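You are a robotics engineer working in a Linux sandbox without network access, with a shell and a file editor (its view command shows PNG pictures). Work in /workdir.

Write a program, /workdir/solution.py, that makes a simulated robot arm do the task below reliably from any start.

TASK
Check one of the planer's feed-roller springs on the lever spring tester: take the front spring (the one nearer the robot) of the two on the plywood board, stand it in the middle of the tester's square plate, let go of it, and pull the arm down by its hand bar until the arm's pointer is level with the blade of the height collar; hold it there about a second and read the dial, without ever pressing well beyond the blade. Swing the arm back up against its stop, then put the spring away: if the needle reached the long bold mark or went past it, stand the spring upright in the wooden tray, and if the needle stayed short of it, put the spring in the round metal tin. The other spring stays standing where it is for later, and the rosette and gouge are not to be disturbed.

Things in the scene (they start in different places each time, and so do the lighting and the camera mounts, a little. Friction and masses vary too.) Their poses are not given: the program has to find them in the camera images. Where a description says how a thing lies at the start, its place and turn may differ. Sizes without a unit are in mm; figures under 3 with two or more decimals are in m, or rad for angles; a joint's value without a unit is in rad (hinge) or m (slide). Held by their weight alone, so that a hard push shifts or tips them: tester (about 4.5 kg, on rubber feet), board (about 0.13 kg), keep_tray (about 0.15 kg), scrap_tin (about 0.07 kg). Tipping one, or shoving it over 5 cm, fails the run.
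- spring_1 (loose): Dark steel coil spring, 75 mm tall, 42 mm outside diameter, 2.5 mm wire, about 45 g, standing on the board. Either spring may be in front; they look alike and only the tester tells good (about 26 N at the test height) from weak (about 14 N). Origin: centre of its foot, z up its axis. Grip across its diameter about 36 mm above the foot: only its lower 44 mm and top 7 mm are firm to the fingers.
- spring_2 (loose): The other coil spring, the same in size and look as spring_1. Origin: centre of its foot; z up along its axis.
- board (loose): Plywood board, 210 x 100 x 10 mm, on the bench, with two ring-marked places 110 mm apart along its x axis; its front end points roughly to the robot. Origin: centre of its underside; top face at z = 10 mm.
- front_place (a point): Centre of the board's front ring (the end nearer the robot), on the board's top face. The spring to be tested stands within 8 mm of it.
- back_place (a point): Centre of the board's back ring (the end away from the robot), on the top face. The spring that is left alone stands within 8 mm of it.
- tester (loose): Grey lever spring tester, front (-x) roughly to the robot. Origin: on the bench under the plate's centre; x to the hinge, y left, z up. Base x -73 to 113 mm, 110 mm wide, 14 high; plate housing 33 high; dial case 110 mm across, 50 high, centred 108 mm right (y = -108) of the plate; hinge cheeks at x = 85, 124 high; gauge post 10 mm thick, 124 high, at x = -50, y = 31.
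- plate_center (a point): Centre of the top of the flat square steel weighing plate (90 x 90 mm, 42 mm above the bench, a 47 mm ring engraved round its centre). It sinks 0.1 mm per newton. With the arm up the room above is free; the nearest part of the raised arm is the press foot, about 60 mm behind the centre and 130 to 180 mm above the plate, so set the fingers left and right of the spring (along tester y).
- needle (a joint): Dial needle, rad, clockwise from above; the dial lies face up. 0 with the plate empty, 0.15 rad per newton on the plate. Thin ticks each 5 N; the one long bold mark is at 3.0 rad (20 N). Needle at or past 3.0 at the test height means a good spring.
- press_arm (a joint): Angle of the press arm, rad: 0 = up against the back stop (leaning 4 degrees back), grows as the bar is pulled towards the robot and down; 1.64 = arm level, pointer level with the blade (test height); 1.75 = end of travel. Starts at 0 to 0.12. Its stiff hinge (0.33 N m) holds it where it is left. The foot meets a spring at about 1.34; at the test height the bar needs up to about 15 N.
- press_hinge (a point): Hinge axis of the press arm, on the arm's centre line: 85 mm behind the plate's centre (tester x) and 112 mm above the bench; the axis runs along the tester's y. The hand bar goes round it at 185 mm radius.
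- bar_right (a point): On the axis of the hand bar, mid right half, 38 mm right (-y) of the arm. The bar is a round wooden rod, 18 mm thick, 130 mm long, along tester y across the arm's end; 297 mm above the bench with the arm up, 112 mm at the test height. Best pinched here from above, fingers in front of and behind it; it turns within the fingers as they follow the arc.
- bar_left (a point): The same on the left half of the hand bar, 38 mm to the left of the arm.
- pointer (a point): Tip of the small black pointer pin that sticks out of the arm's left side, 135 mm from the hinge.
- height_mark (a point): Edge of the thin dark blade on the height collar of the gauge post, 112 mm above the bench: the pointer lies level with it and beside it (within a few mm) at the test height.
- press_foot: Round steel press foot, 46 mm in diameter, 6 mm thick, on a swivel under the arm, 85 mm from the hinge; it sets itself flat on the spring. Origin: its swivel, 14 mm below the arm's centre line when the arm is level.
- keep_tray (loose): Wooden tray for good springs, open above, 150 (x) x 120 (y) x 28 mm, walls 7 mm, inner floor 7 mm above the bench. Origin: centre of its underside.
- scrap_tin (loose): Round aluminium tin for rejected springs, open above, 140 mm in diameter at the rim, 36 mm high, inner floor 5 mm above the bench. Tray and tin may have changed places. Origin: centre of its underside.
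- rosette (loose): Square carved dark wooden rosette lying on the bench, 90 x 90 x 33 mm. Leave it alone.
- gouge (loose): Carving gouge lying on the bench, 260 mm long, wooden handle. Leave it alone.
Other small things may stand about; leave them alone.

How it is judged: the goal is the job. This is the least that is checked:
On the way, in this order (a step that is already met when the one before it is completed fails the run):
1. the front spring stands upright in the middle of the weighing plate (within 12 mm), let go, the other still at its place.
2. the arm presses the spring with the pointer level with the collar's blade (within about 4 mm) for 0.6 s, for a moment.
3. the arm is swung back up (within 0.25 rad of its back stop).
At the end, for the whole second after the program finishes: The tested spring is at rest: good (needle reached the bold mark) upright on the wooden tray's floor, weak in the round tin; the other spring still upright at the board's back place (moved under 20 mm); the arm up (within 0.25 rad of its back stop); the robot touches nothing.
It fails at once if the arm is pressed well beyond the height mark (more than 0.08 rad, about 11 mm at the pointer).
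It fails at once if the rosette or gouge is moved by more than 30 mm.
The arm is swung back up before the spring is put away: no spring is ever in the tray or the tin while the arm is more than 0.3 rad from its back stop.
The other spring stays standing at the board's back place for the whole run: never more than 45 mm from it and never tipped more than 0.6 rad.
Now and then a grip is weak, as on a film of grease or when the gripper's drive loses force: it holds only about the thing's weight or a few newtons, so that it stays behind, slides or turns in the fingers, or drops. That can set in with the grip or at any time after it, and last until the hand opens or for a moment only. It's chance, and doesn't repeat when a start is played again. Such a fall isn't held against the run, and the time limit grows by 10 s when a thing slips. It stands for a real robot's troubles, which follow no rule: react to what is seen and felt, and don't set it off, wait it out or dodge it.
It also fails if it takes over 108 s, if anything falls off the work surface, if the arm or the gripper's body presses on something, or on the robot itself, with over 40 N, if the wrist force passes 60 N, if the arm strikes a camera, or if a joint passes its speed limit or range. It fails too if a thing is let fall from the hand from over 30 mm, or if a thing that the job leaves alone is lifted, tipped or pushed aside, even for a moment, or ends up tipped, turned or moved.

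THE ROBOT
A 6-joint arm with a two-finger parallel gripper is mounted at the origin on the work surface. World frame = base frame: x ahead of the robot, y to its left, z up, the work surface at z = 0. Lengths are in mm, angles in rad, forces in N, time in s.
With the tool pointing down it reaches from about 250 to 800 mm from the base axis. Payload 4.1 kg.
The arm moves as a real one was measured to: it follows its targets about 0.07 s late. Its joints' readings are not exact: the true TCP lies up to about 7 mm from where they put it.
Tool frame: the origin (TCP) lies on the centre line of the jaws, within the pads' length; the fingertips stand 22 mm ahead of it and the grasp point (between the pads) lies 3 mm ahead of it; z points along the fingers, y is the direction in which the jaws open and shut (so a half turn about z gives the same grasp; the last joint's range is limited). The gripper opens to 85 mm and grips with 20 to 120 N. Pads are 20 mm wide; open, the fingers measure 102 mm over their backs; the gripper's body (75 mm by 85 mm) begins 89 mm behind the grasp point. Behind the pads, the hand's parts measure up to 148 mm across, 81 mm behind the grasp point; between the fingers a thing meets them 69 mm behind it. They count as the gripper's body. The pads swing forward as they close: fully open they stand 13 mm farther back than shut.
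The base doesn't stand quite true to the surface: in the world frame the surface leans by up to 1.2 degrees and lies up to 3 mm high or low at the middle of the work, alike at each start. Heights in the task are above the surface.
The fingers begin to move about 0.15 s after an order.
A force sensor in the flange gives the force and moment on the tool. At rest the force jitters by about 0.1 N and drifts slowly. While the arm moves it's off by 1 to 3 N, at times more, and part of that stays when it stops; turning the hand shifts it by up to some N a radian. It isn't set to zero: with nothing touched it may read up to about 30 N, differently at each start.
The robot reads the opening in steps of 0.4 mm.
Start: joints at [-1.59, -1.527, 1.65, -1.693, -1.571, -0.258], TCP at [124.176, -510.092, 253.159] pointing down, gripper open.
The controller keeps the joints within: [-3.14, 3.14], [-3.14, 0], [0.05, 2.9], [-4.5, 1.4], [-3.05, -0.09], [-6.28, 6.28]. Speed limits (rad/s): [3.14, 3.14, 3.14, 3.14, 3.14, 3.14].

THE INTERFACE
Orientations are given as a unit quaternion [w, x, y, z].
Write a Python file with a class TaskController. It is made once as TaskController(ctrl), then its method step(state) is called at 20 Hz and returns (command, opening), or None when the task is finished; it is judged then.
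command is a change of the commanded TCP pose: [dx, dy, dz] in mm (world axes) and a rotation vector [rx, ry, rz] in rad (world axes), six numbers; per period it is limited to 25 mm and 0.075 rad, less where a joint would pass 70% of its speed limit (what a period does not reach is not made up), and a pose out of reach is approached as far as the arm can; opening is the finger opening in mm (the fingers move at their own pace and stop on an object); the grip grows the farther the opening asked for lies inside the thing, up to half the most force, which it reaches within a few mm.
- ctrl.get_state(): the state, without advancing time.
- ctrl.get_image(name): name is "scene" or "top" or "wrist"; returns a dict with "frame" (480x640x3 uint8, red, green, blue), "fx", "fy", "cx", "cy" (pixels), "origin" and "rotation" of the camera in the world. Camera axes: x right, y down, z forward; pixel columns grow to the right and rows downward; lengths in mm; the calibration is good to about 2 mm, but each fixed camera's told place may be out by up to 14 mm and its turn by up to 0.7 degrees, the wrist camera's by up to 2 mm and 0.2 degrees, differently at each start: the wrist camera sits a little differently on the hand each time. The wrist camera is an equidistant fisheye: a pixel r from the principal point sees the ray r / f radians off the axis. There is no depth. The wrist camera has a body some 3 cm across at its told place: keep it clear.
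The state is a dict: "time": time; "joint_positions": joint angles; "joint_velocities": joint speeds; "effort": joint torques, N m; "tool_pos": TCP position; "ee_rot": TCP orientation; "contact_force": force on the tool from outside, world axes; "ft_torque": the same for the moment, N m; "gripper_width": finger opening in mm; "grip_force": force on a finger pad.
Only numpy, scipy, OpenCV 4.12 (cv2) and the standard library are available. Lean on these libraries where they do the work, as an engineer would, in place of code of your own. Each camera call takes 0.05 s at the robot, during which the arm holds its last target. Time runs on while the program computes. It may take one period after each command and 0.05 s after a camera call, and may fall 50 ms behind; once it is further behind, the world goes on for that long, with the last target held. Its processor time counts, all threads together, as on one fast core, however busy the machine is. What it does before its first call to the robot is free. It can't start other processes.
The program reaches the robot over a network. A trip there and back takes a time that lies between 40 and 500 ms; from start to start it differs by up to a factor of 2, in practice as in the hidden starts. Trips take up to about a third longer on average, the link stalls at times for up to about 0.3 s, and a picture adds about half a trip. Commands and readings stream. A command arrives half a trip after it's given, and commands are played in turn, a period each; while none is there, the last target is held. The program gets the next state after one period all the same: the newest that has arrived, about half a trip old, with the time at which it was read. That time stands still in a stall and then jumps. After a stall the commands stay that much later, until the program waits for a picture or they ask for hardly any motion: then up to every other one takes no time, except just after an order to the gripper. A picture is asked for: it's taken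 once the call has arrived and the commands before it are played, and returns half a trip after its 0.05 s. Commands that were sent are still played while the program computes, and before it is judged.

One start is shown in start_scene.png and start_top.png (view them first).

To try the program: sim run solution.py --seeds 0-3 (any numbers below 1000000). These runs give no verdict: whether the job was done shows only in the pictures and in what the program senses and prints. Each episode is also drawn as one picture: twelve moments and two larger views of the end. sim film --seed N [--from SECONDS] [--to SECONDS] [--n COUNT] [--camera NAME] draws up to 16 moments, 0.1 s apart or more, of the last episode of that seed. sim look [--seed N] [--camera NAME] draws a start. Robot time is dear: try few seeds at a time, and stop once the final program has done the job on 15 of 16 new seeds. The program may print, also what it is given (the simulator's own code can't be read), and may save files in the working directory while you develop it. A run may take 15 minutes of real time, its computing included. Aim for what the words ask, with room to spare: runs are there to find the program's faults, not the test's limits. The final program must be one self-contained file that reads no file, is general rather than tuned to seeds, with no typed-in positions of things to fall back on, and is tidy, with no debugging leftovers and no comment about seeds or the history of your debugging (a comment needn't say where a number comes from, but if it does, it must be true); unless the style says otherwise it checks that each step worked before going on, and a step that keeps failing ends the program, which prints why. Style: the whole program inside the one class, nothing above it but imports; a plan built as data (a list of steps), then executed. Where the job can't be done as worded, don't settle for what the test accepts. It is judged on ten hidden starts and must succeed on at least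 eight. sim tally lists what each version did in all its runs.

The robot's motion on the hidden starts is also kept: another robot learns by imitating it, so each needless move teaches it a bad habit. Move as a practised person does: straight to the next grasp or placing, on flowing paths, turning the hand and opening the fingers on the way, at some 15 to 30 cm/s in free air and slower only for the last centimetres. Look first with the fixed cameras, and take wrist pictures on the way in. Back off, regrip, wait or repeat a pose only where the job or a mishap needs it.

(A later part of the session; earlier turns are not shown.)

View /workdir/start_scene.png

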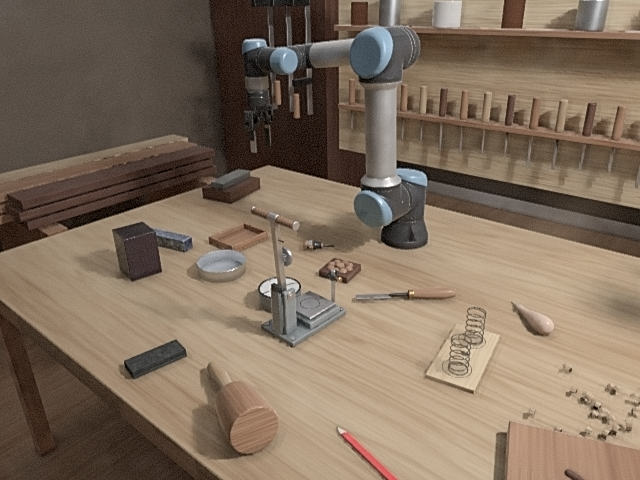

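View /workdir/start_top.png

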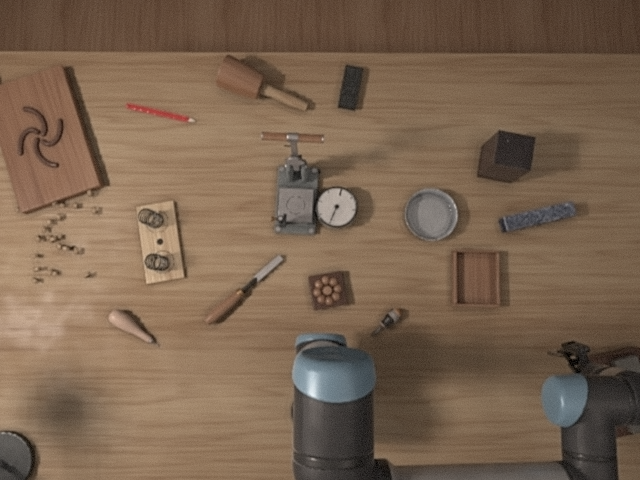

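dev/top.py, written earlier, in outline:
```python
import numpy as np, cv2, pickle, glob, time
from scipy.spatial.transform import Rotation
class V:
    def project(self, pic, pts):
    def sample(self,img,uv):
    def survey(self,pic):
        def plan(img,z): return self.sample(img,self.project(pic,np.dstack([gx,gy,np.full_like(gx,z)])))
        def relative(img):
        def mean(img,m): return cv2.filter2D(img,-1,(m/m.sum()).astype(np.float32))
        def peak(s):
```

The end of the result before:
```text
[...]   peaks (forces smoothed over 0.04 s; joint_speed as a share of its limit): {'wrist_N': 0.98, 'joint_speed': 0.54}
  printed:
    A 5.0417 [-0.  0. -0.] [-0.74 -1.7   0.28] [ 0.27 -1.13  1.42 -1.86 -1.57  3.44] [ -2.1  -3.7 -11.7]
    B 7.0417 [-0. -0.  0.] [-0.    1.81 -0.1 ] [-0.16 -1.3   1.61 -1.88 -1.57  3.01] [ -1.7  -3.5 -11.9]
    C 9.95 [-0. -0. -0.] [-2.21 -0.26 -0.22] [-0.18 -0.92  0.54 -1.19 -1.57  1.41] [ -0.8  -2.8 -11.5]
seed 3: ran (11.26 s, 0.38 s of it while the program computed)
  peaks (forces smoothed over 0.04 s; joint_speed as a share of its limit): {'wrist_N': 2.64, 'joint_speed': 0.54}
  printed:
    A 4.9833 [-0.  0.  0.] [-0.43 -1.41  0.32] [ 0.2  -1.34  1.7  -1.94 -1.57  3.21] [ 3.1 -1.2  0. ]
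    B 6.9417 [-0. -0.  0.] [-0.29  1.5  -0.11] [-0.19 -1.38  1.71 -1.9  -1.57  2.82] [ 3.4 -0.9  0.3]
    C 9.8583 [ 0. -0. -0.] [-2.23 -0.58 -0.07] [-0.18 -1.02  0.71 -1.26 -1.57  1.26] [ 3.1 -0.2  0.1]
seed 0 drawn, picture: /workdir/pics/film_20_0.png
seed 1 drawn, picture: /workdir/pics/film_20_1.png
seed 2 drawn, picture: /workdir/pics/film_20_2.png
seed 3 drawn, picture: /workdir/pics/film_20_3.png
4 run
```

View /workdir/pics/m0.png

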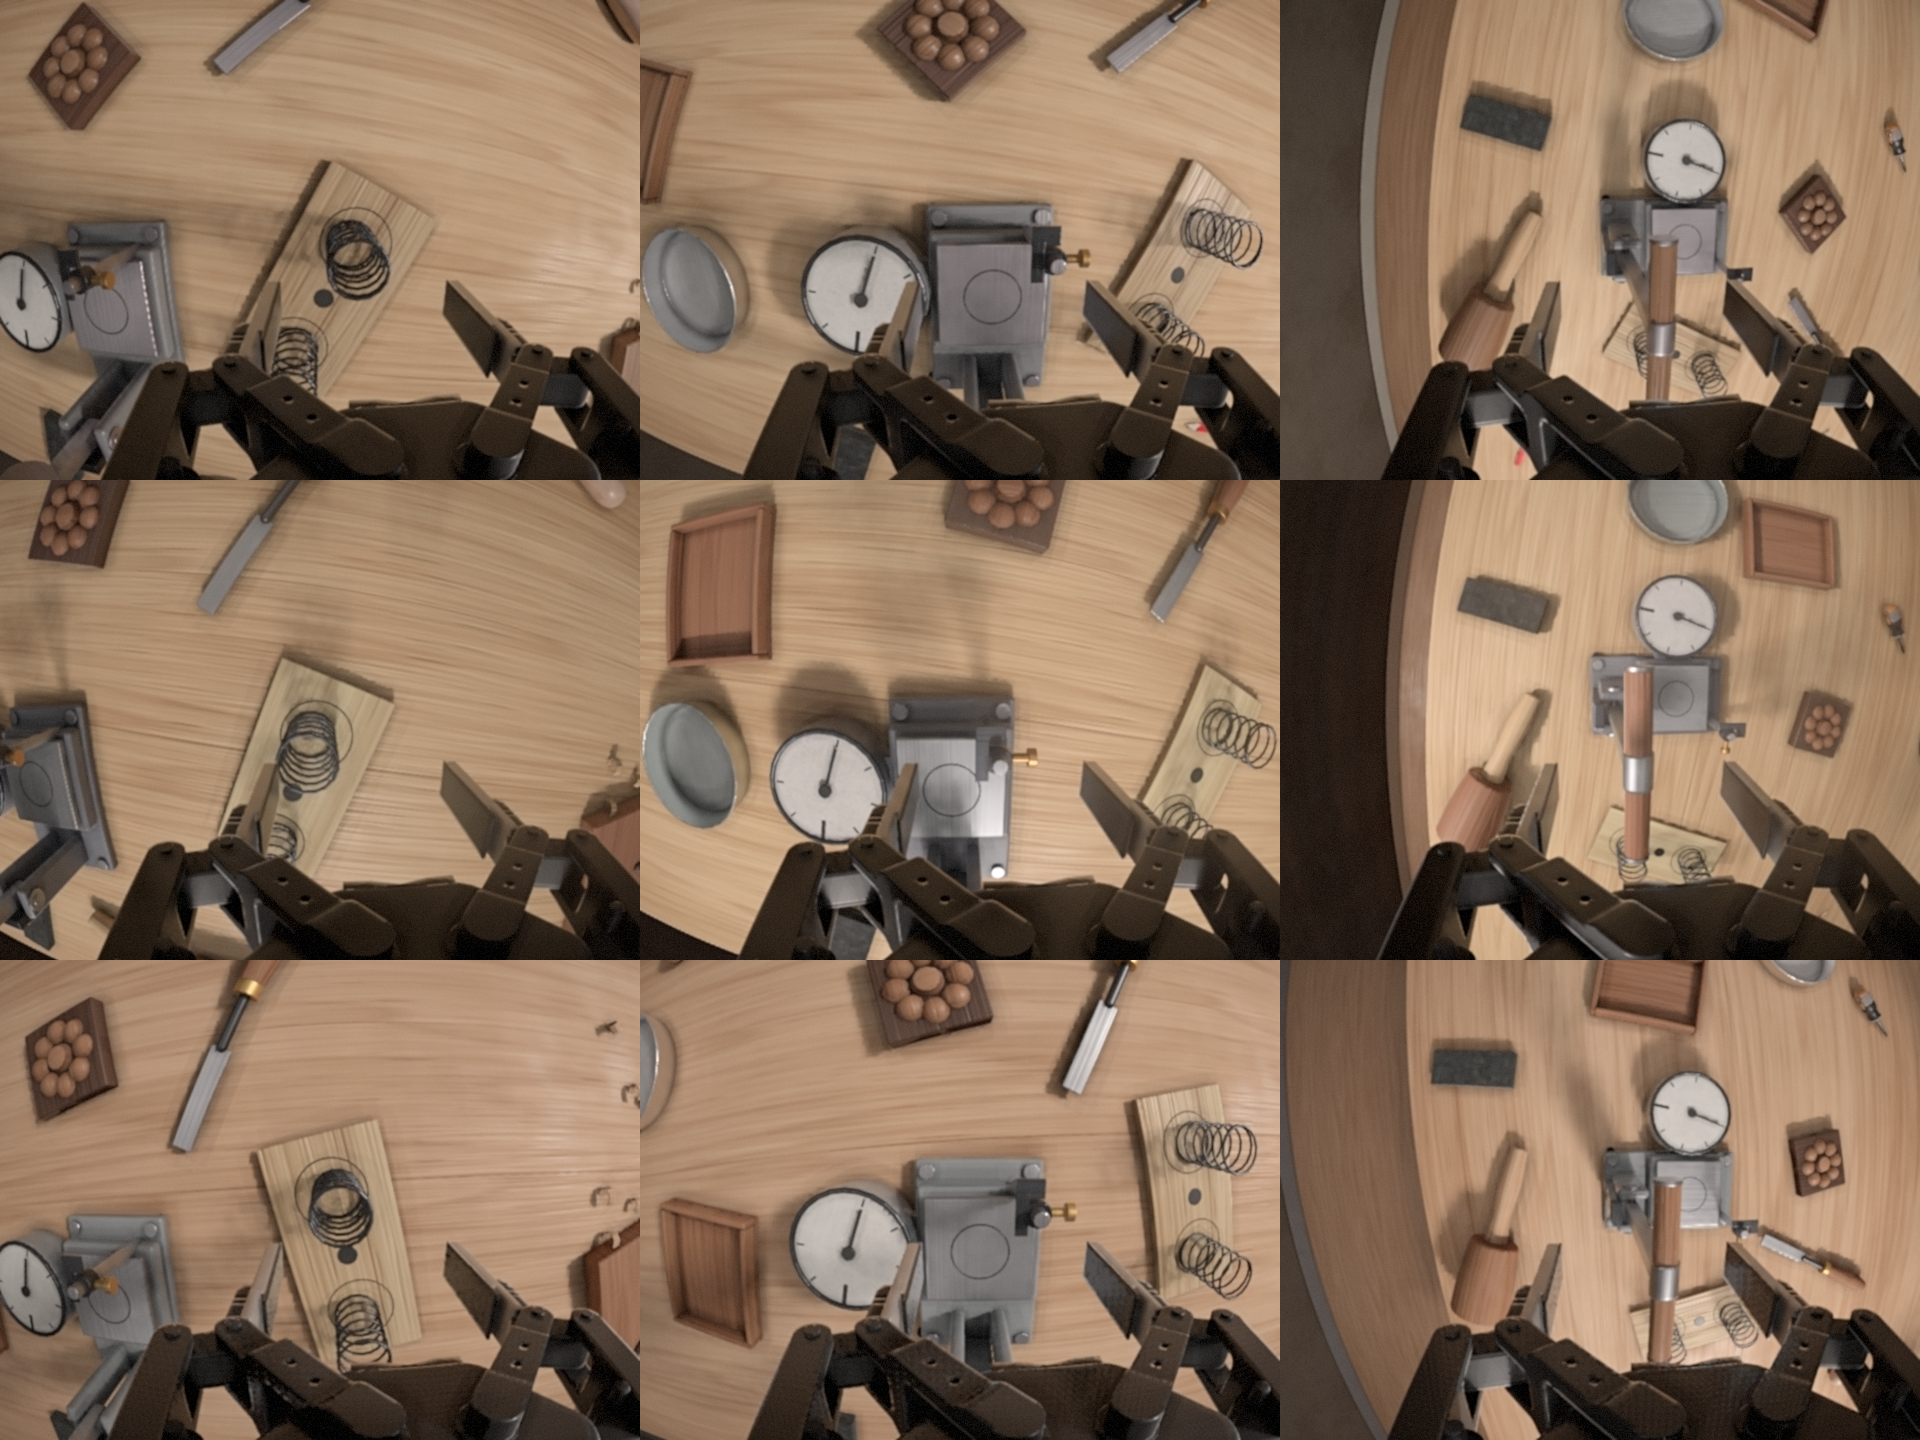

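```bash
cd /workdir; python3 - <<'E'
import pickle,cv2,numpy as np
d=pickle.load(open('/workdir/data/w02.pkl','rb'))
z=lambda im,x,y,w,h,f: cv2.resize(im[y:y+h,x:x+w,::-1],None,fx=f,fy=f,interpolation=cv2.INTER_CUBIC)
a=z(d['B2']['frame'],140,185,320,210,5)
b=np.hstack([z(d['C2']['frame'],300,100,200,300,3),z(d['A2']['frame'],245,150,200,180,5)])
cv2.imwrite('pics/z.png',np.vstack([a,b]))
E
```

View /workdir/pics/z.png

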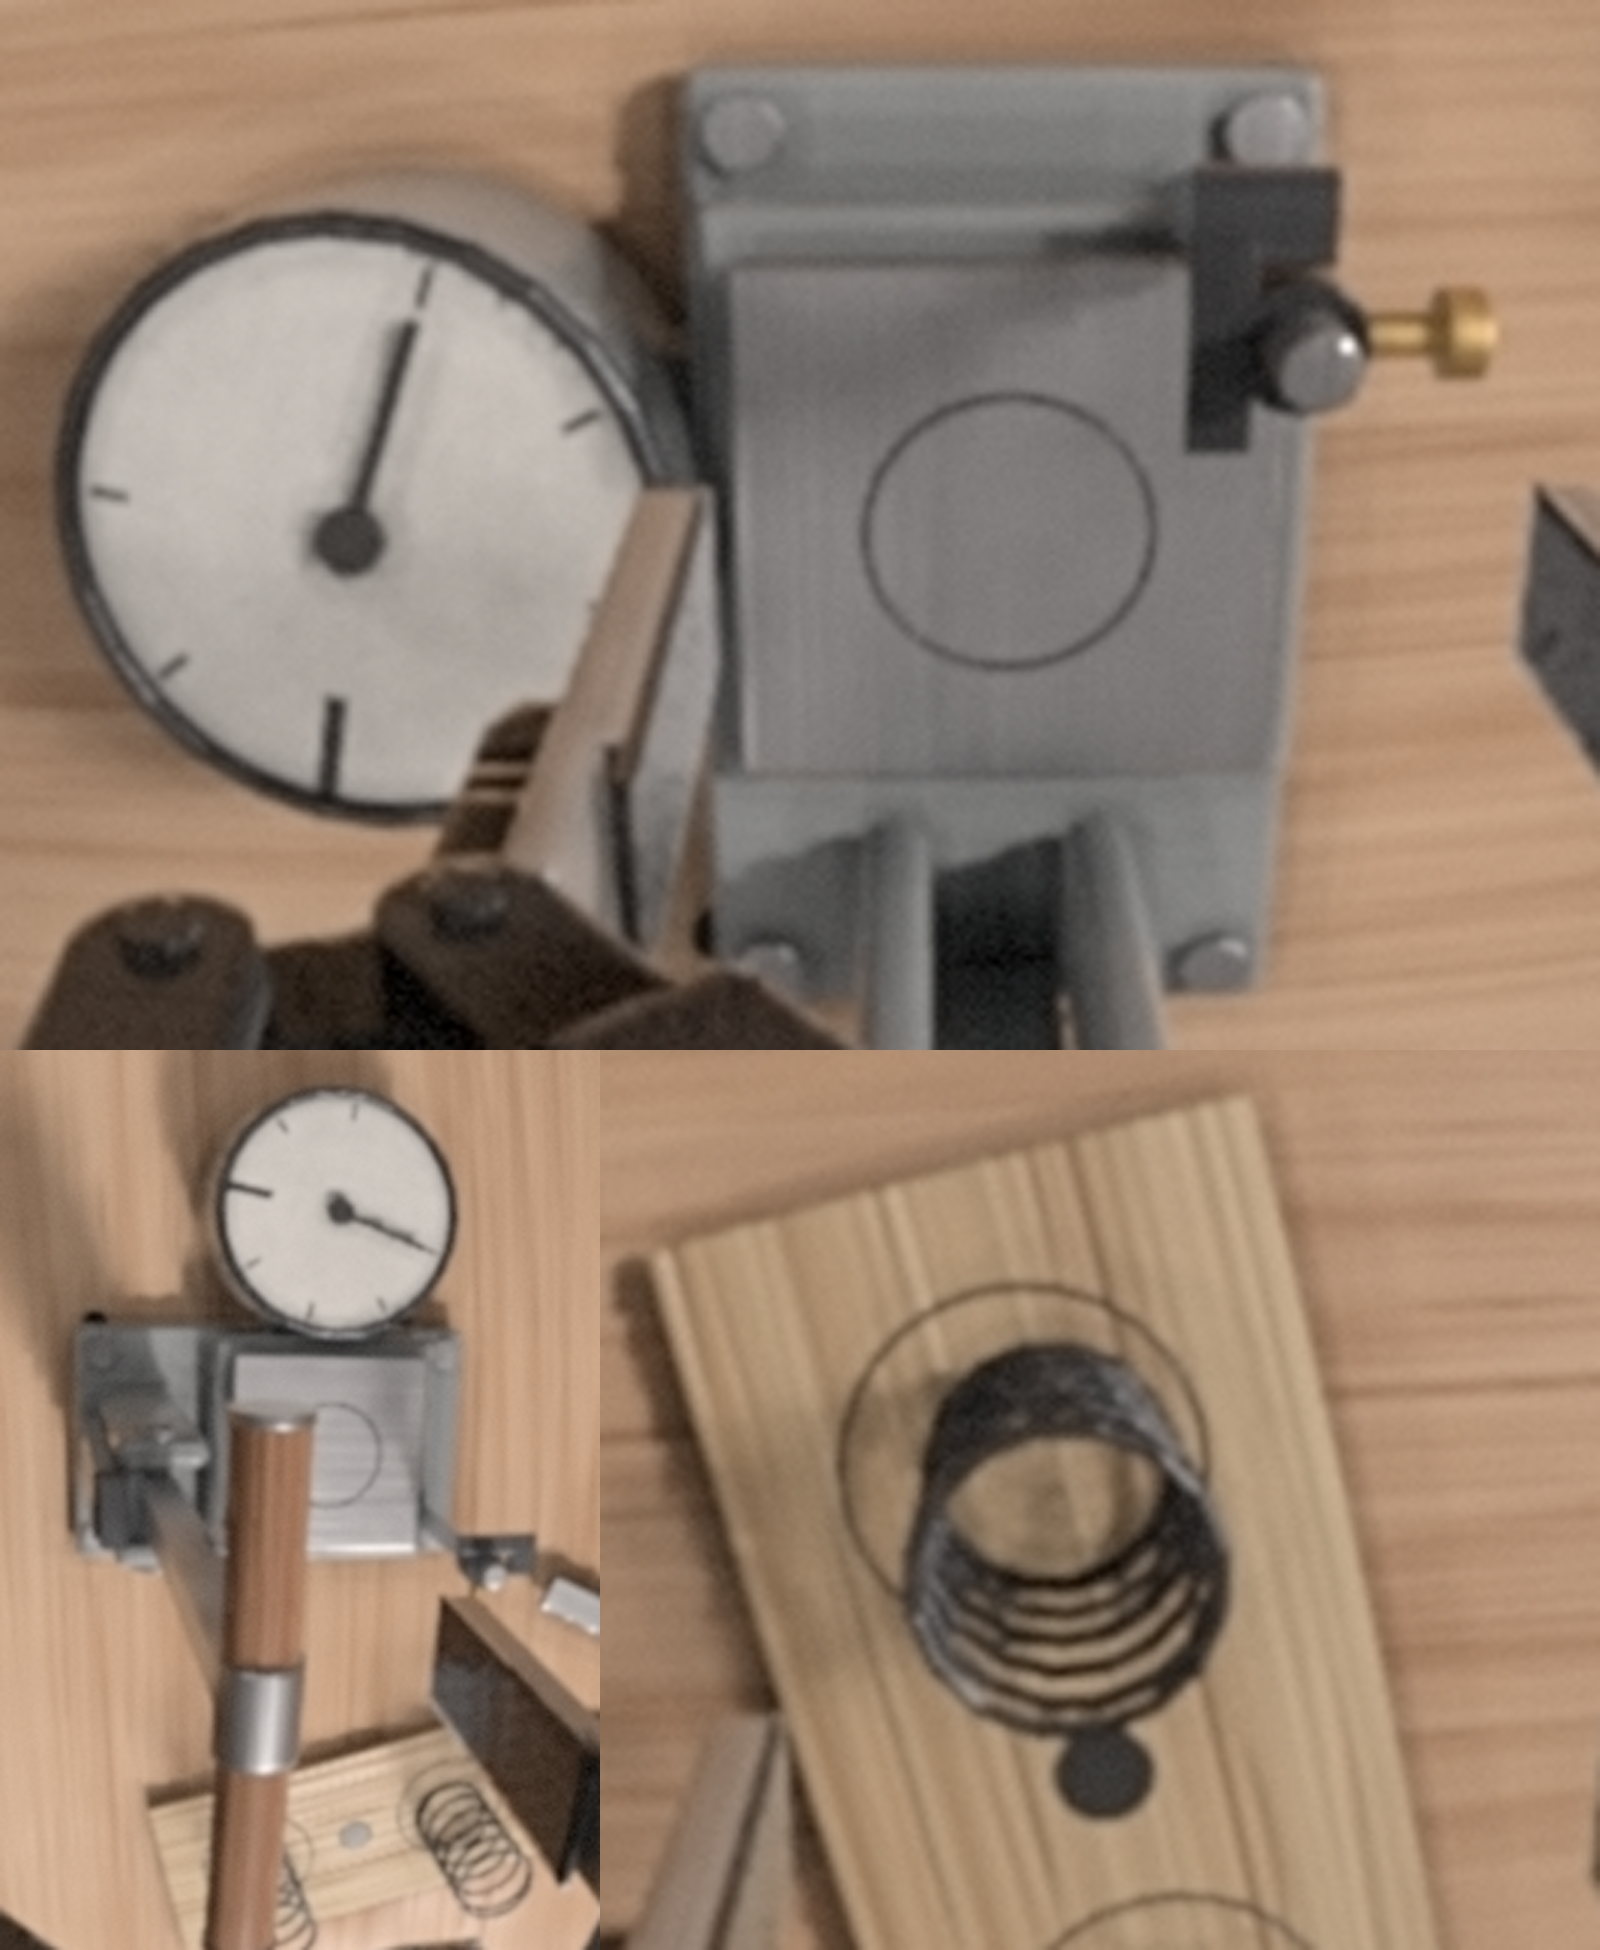

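```bash
cd /workdir; cat > dev/eng.py <<'E'
import numpy as np, cv2, pickle, glob, time, sys
sys.path.insert(0,'dev')
from scipy.spatial.transform import Rotation
from scipy.optimize import least_squares
from scipy.ndimage import gaussian_filter1d
from top import V,prep
class E(V):
    def chan(self,pic):
        rgb=np.log(cv2.GaussianBlur(pic['frame'].astype(np.float32),(0,0),.7)+12)
        pic['lum']=rgb.mean(2); pic['grey']=rgb[...,2]-rgb[...,0]; return pic
    def place(self,pose,pts): return np.asarray(pts,float)@Rotation.from_euler('ZYX',pose[3:6]).as_matrix().T+pose[:3]
    def circle(self,c,r,n):
        a=np.linspace(0,2*np.pi,n,endpoint=False); u=np.c_[np.cos(a),np.sin(a),0*a]
        return c+r*u,np.cross([0,0,1],u)
    def line(self,a,b,n):
        a,b=np.array(a,float),np.array(b,float)
        return np.linspace(a,b,n),np.tile((b-a)/np.linalg.norm(b-a),(n,1))
    def responses(self,pic,feats,span):
        off=np.arange(-span-3,span+3.1,.5); out=[]
        for P,T,ch,kind,c in feats:
            uv=self.project(pic,P); t=self.project(pic,P+T)-uv; t/=np.linalg.norm(t,axis=1)[:,None]; n=t[:,::-1]*[1,-1]
            pr=np.mean([self.sample(pic[ch],(uv+k*t)[:,None]+off[:,None]*n[:,None]) for k in (-1.5,0,1.5)],0)
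            r=gaussian_filter1d(pr,1.6,order=2 if kind=='line' else 1,axis=1)/c
            if kind=='any': r=abs(r)
            r=r[:,6:-6]; r[(uv[:,1]>350)|(uv.min(1)<6)|(uv[:,0]>634)]=0
            out.append((uv,n,r))
        return off[6:-6],*map(np.concatenate,zip(*out))
    def fit(self,pic,model,x0,sig,spans=(6,4,2.5,2),start=None):
        x=np.array(x0 if start is None else start,float); sig=np.array(sig,float)
        pts=lambda x:self.project(pic,np.vstack([f[0] for f in model(x)]))
        for span in spans:
            off,uv,n,r=self.responses(pic,model(x),span)
            i=np.clip((r*np.exp(-.5*(off/span)**2)).argmax(1),1,len(off)-2); k=np.arange(len(i))
            a,b,c=r[k,i-1],r[k,i],r[k,i+1]
            ok=(b>1)&(b>=a)&(b>=c)
            d=off[i]+.25*(a-c)/np.minimum(a-2*b+c,-1e-6)
            J=np.array([((pts(x+e*.01)-uv)*n).sum(1)*100 for e in np.diag(sig)]).T
            s=np.zeros(len(x)); z=(x-x0)/sig
            for _ in range(8):
                e=d-J@s; w=ok/(1+(e/(span/5))**2)**2/.6**2
                s=np.linalg.solve(J.T@(J*w[:,None])+np.eye(len(x)),J.T@(w*d)-z)
            x=x+s*sig
        good=ok&(abs(d-J@s)<.8)
        idx=np.cumsum([len(f[0]) for f in model(x)])[:-1]
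        self.dbg=(uv+n*d[:,None],good,np.split(d-J@s,idx),np.split(good,idx),np.split(b,idx))
        return x,[g.mean() for g in np.split(good,idx)]
    def search(self,pic,model,x0,moves,span=40):
        off,uv,n,r=self.responses(pic,model(x0),span)
    def coarse(self,pic,model,x0,steps,span=30):
        """steps: {index: values}"""
        pts=lambda x:self.project(pic,np.vstack([f[0] for f in model(x)]))
        uv=pts(x0); best=[]
        grid=np.array(np.meshgrid(*steps.values())).reshape(len(steps),-1).T
        J=np.array([(pts(x0+np.eye(len(x0))[i]*1e-3)-uv)*1e3 for i in steps])
        U=uv+np.tensordot(grid,J,1); sc=0; k=0
        for P,T,ch,kind,c in model(x0):
            u=U[:,k:k+len(P)]; t=self.project(pic,P+T)-uv[k:k+len(P)]; k+=len(P); t/=np.linalg.norm(t,axis=1)[:,None]; n=t[:,::-1]*[1,-1]
            g=lambda o:self.sample(pic[ch],u+o*n)
            if kind=='line': m=g(0); r=(np.minimum(g(3),g(-3))-m)/c/12
            else: r=(g(2)-g(-2))/c/8
            sc=sc+np.clip(abs(r) if kind=='any' else r,0,2).sum(1)
        x=x0.copy(); x[list(steps)]+=grid[sc.argmax()]; return x
    def draw(self,pic,feats):
        im=cv2.resize(pic['frame'][...,::-1],None,fx=3,fy=3,interpolation=cv2.INTER_CUBIC)
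        for f in feats:
            for u in self.project(pic,f[0]): cv2.circle(im,tuple(((u+.5)*3-.5).round().astype(int)),1,(0,255,0),-1)
        return im
    def tester(self,pic,x,rd=51,rr=23.5,dz=0):
        eye=(pic['origin']-x[:3])@Rotation.from_euler('ZYX',x[3:6]).as_matrix()
        f=[(*self.circle([0,-108,50+dz],rd,60),'lum','step',.03),(*self.circle([0,0,42],rr,40),'lum','line',.003)]
        for a,b,out in (((-73,50),(-73,-50),eye[0]<-73),((108,55),(-68,55),eye[1]>55),((55,-55),(108,-55),eye[1]<-55),((113,-50),(113,50),eye[0]>113)):
            z=3 if out else 14
            f.append((*self.line([*a,z],[*b,z],20),'grey','step',.015))
        Rm=Rotation.from_euler('ZYX',x[3:6]).as_matrix()
        return [(P@Rm.T+x[:3],T@Rm.T,*r) for P,T,*r in f]
if __name__=='__main__':
    e=E(); np.set_printoptions(precision=2,suppress=True,linewidth=200); ims=[]
    for f in sorted(glob.glob('data/w*.pkl')):
        D=pickle.load(open(f,'rb')); t,a=D['r']['tester'][:2]; x0=np.array([*t,0,a,0,0]); print(f,x0)
        for n in ('B2','C2','A2'):
            pic=e.chan(prep(D[n],True)); m=lambda x:e.tester(pic,x)
            t0=time.process_time()
            x=e.coarse(pic,m,x0,{0:np.arange(-30,31,2.5),1:np.arange(-30,31,2.5),3:np.arange(-.08,.081,.02)})
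            m=lambda x:e.tester(pic,x,x[6],x[7])
            x,q=e.fit(pic,m,np.r_[x,51,23.5],[10,10,8,.05,.015,.015,2,1])
            print(n,x[:3],np.degrees(x[3:6]),x[6:],np.array(q),np.array([np.median(r[g]) if g.any() else 9 for r,g in zip(*e.dbg[2:4])]),np.array([np.median(b) for b in e.dbg[4]]),round(time.process_time()-t0,2))
            if n=='B2':
                ims.append(e.draw(pic,m(x))[500:1200,350:1350])
                gx,gy=np.meshgrid(np.arange(-90,20,.125),np.arange(-10,80,.125),indexing='ij')
                if f[-5]=='2': 
                    a=e.sample(pic['frame'],e.project(pic,e.place(x,np.dstack([gx,gy,gx*0+112]))))
                    gx,gy=np.meshgrid(np.arange(-55,55,.125),np.arange(-163,-53,.125),indexing='ij')
                    b=e.sample(pic['frame'],e.project(pic,e.place(x,np.dstack([gx,gy,gx*0+50]))))
                    cv2.imwrite('pics/z.png',np.hstack([a,b])[...,::-1])
    cv2.imwrite('pics/m0.png',np.vstack([np.hstack(ims[:2]),np.hstack(ims[2:4])]))
E
python3 dev/eng.py
```

View /workdir/pics/m0.png

View /workdir/pics/z.png

```text
data/w00.pkl [612.9   33.08   0.     0.13   0.     0.  ]
B2 [611.45  38.02   5.41] [ 7.03 -0.82  0.12] [49.93 23.68] [0.62 1.   0.35 0.   0.   0.  ] [ 0.02 -0.01  0.18  9.    9.    9.  ] [3.61 6.47 2.37 1.02 0.   0.  ] 0.18
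C2 [611.15  39.69   9.13] [ 8.86 -0.37  0.74] [49.93 23.19] [0.77 0.75 0.05 0.2  0.35 0.05] [ 0.03  0.02 -0.13 -0.04  0.17 -0.05] [4.24 3.33 1.49 0.93 2.14 1.15] 0.13
A2 [611.53  33.71   1.83] [ 7.46 -0.34  1.16] [51.63 24.18] [0.62 0.78 0.65 0.15 0.   0.  ] [ 0.01 -0.02 -0.04 -0.64  9.    9.  ] [5.19 5.86 2.36 1.67 0.   0.  ] 0.13
data/w01.pkl [609.9   30.08   0.     0.13   0.     0.  ]
B2 [625.85   3.1    2.71] [ 6.36 -0.82 -0.18] [49.89 23.83] [0.43 1.   0.25 0.25 0.   0.  ] [-0.01  0.01 -0.    0.09  9.    9.  ] [3.06 7.04 1.63 1.5  0.   0.  ] 0.14
C2 [624.92   7.23   5.93] [ 8.37 -1.53  0.1 ] [49.91 23.41] [0.82 1.   0.3  0.1  0.75 0.65] [ 0.02 -0.01  0.54  0.16 -0.03 -0.17] [2.75 3.11 1.56 1.55 2.37 1.87] 0.18
A2 [623.64  -1.86   2.99] [ 8.06 -0.22  0.16] [51.   23.71] [0.   0.88 0.65 0.1  0.   0.  ] [ 9.   -0.02 -0.01  0.38  9.    9.  ] [0.   4.99 2.12 2.22 0.   0.  ] 0.14
data/w02.pkl [599.47 111.67   0.    -0.08   0.     0.  ]
B2 [592.69 107.29   6.37] [-5.15 -0.56  0.91] [50.08 23.6 ] [0.58 1.   0.55 0.05 0.   0.  ] [-0.   -0.01  0.07 -0.39  9.    9.  ] [3.9  6.82 2.27 1.94 0.   0.  ] 0.14
C2 [592.38 109.1    4.77] [-3.91 -1.36  0.55] [50.48 23.78] [0.83 0.65 0.75 0.1  0.75 0.8 ] [-0.   -0.01  0.09 -0.26  0.03 -0.04] [3.96 2.74 2.15 1.36 2.41 2.18] 0.13
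A2 [593.03 103.23   3.89] [-5.54 -0.46  0.38] [52.26 23.83] [0.28 0.35 0.4  0.2  0.   0.  ] [ 0.01 -0.04 -0.01 -0.12  9.    9.  ] [0.   1.9  2.25 0.93 0.   0.  ] 0.14
data/w03.pkl [644.83  39.96   0.    -0.03   0.     0.  ]
B2 [635.62  34.86   3.46] [-3.78 -0.34  0.42] [50.3  23.79] [0.6  0.97 0.6  0.05 0.   0.  ] [ 0.02 -0.    0.15 -0.3   9.    9.  ] [3.8  6.8  2.33 1.63 0.   0.  ] 0.14
C2 [632.08  37.26   0.05] [-2.46 -1.03  0.53] [50.82 24.39] [0.82 0.3  0.55 0.   0.85 0.25] [ 0.   -0.34  0.12  9.   -0.01  0.2 ] [4.14 0.98 2.11 0.74 2.88 1.77] 0.14
A2 [633.86  27.98  -0.67] [-2.79 -0.23  0.71] [51.58 24.05] [0.23 0.93 0.95 0.   0.3  0.  ] [-0.05 -0.01 -0.01  9.    0.05  9.  ] [0.   5.82 2.47 1.75 0.71 0.  ] 0.14
```

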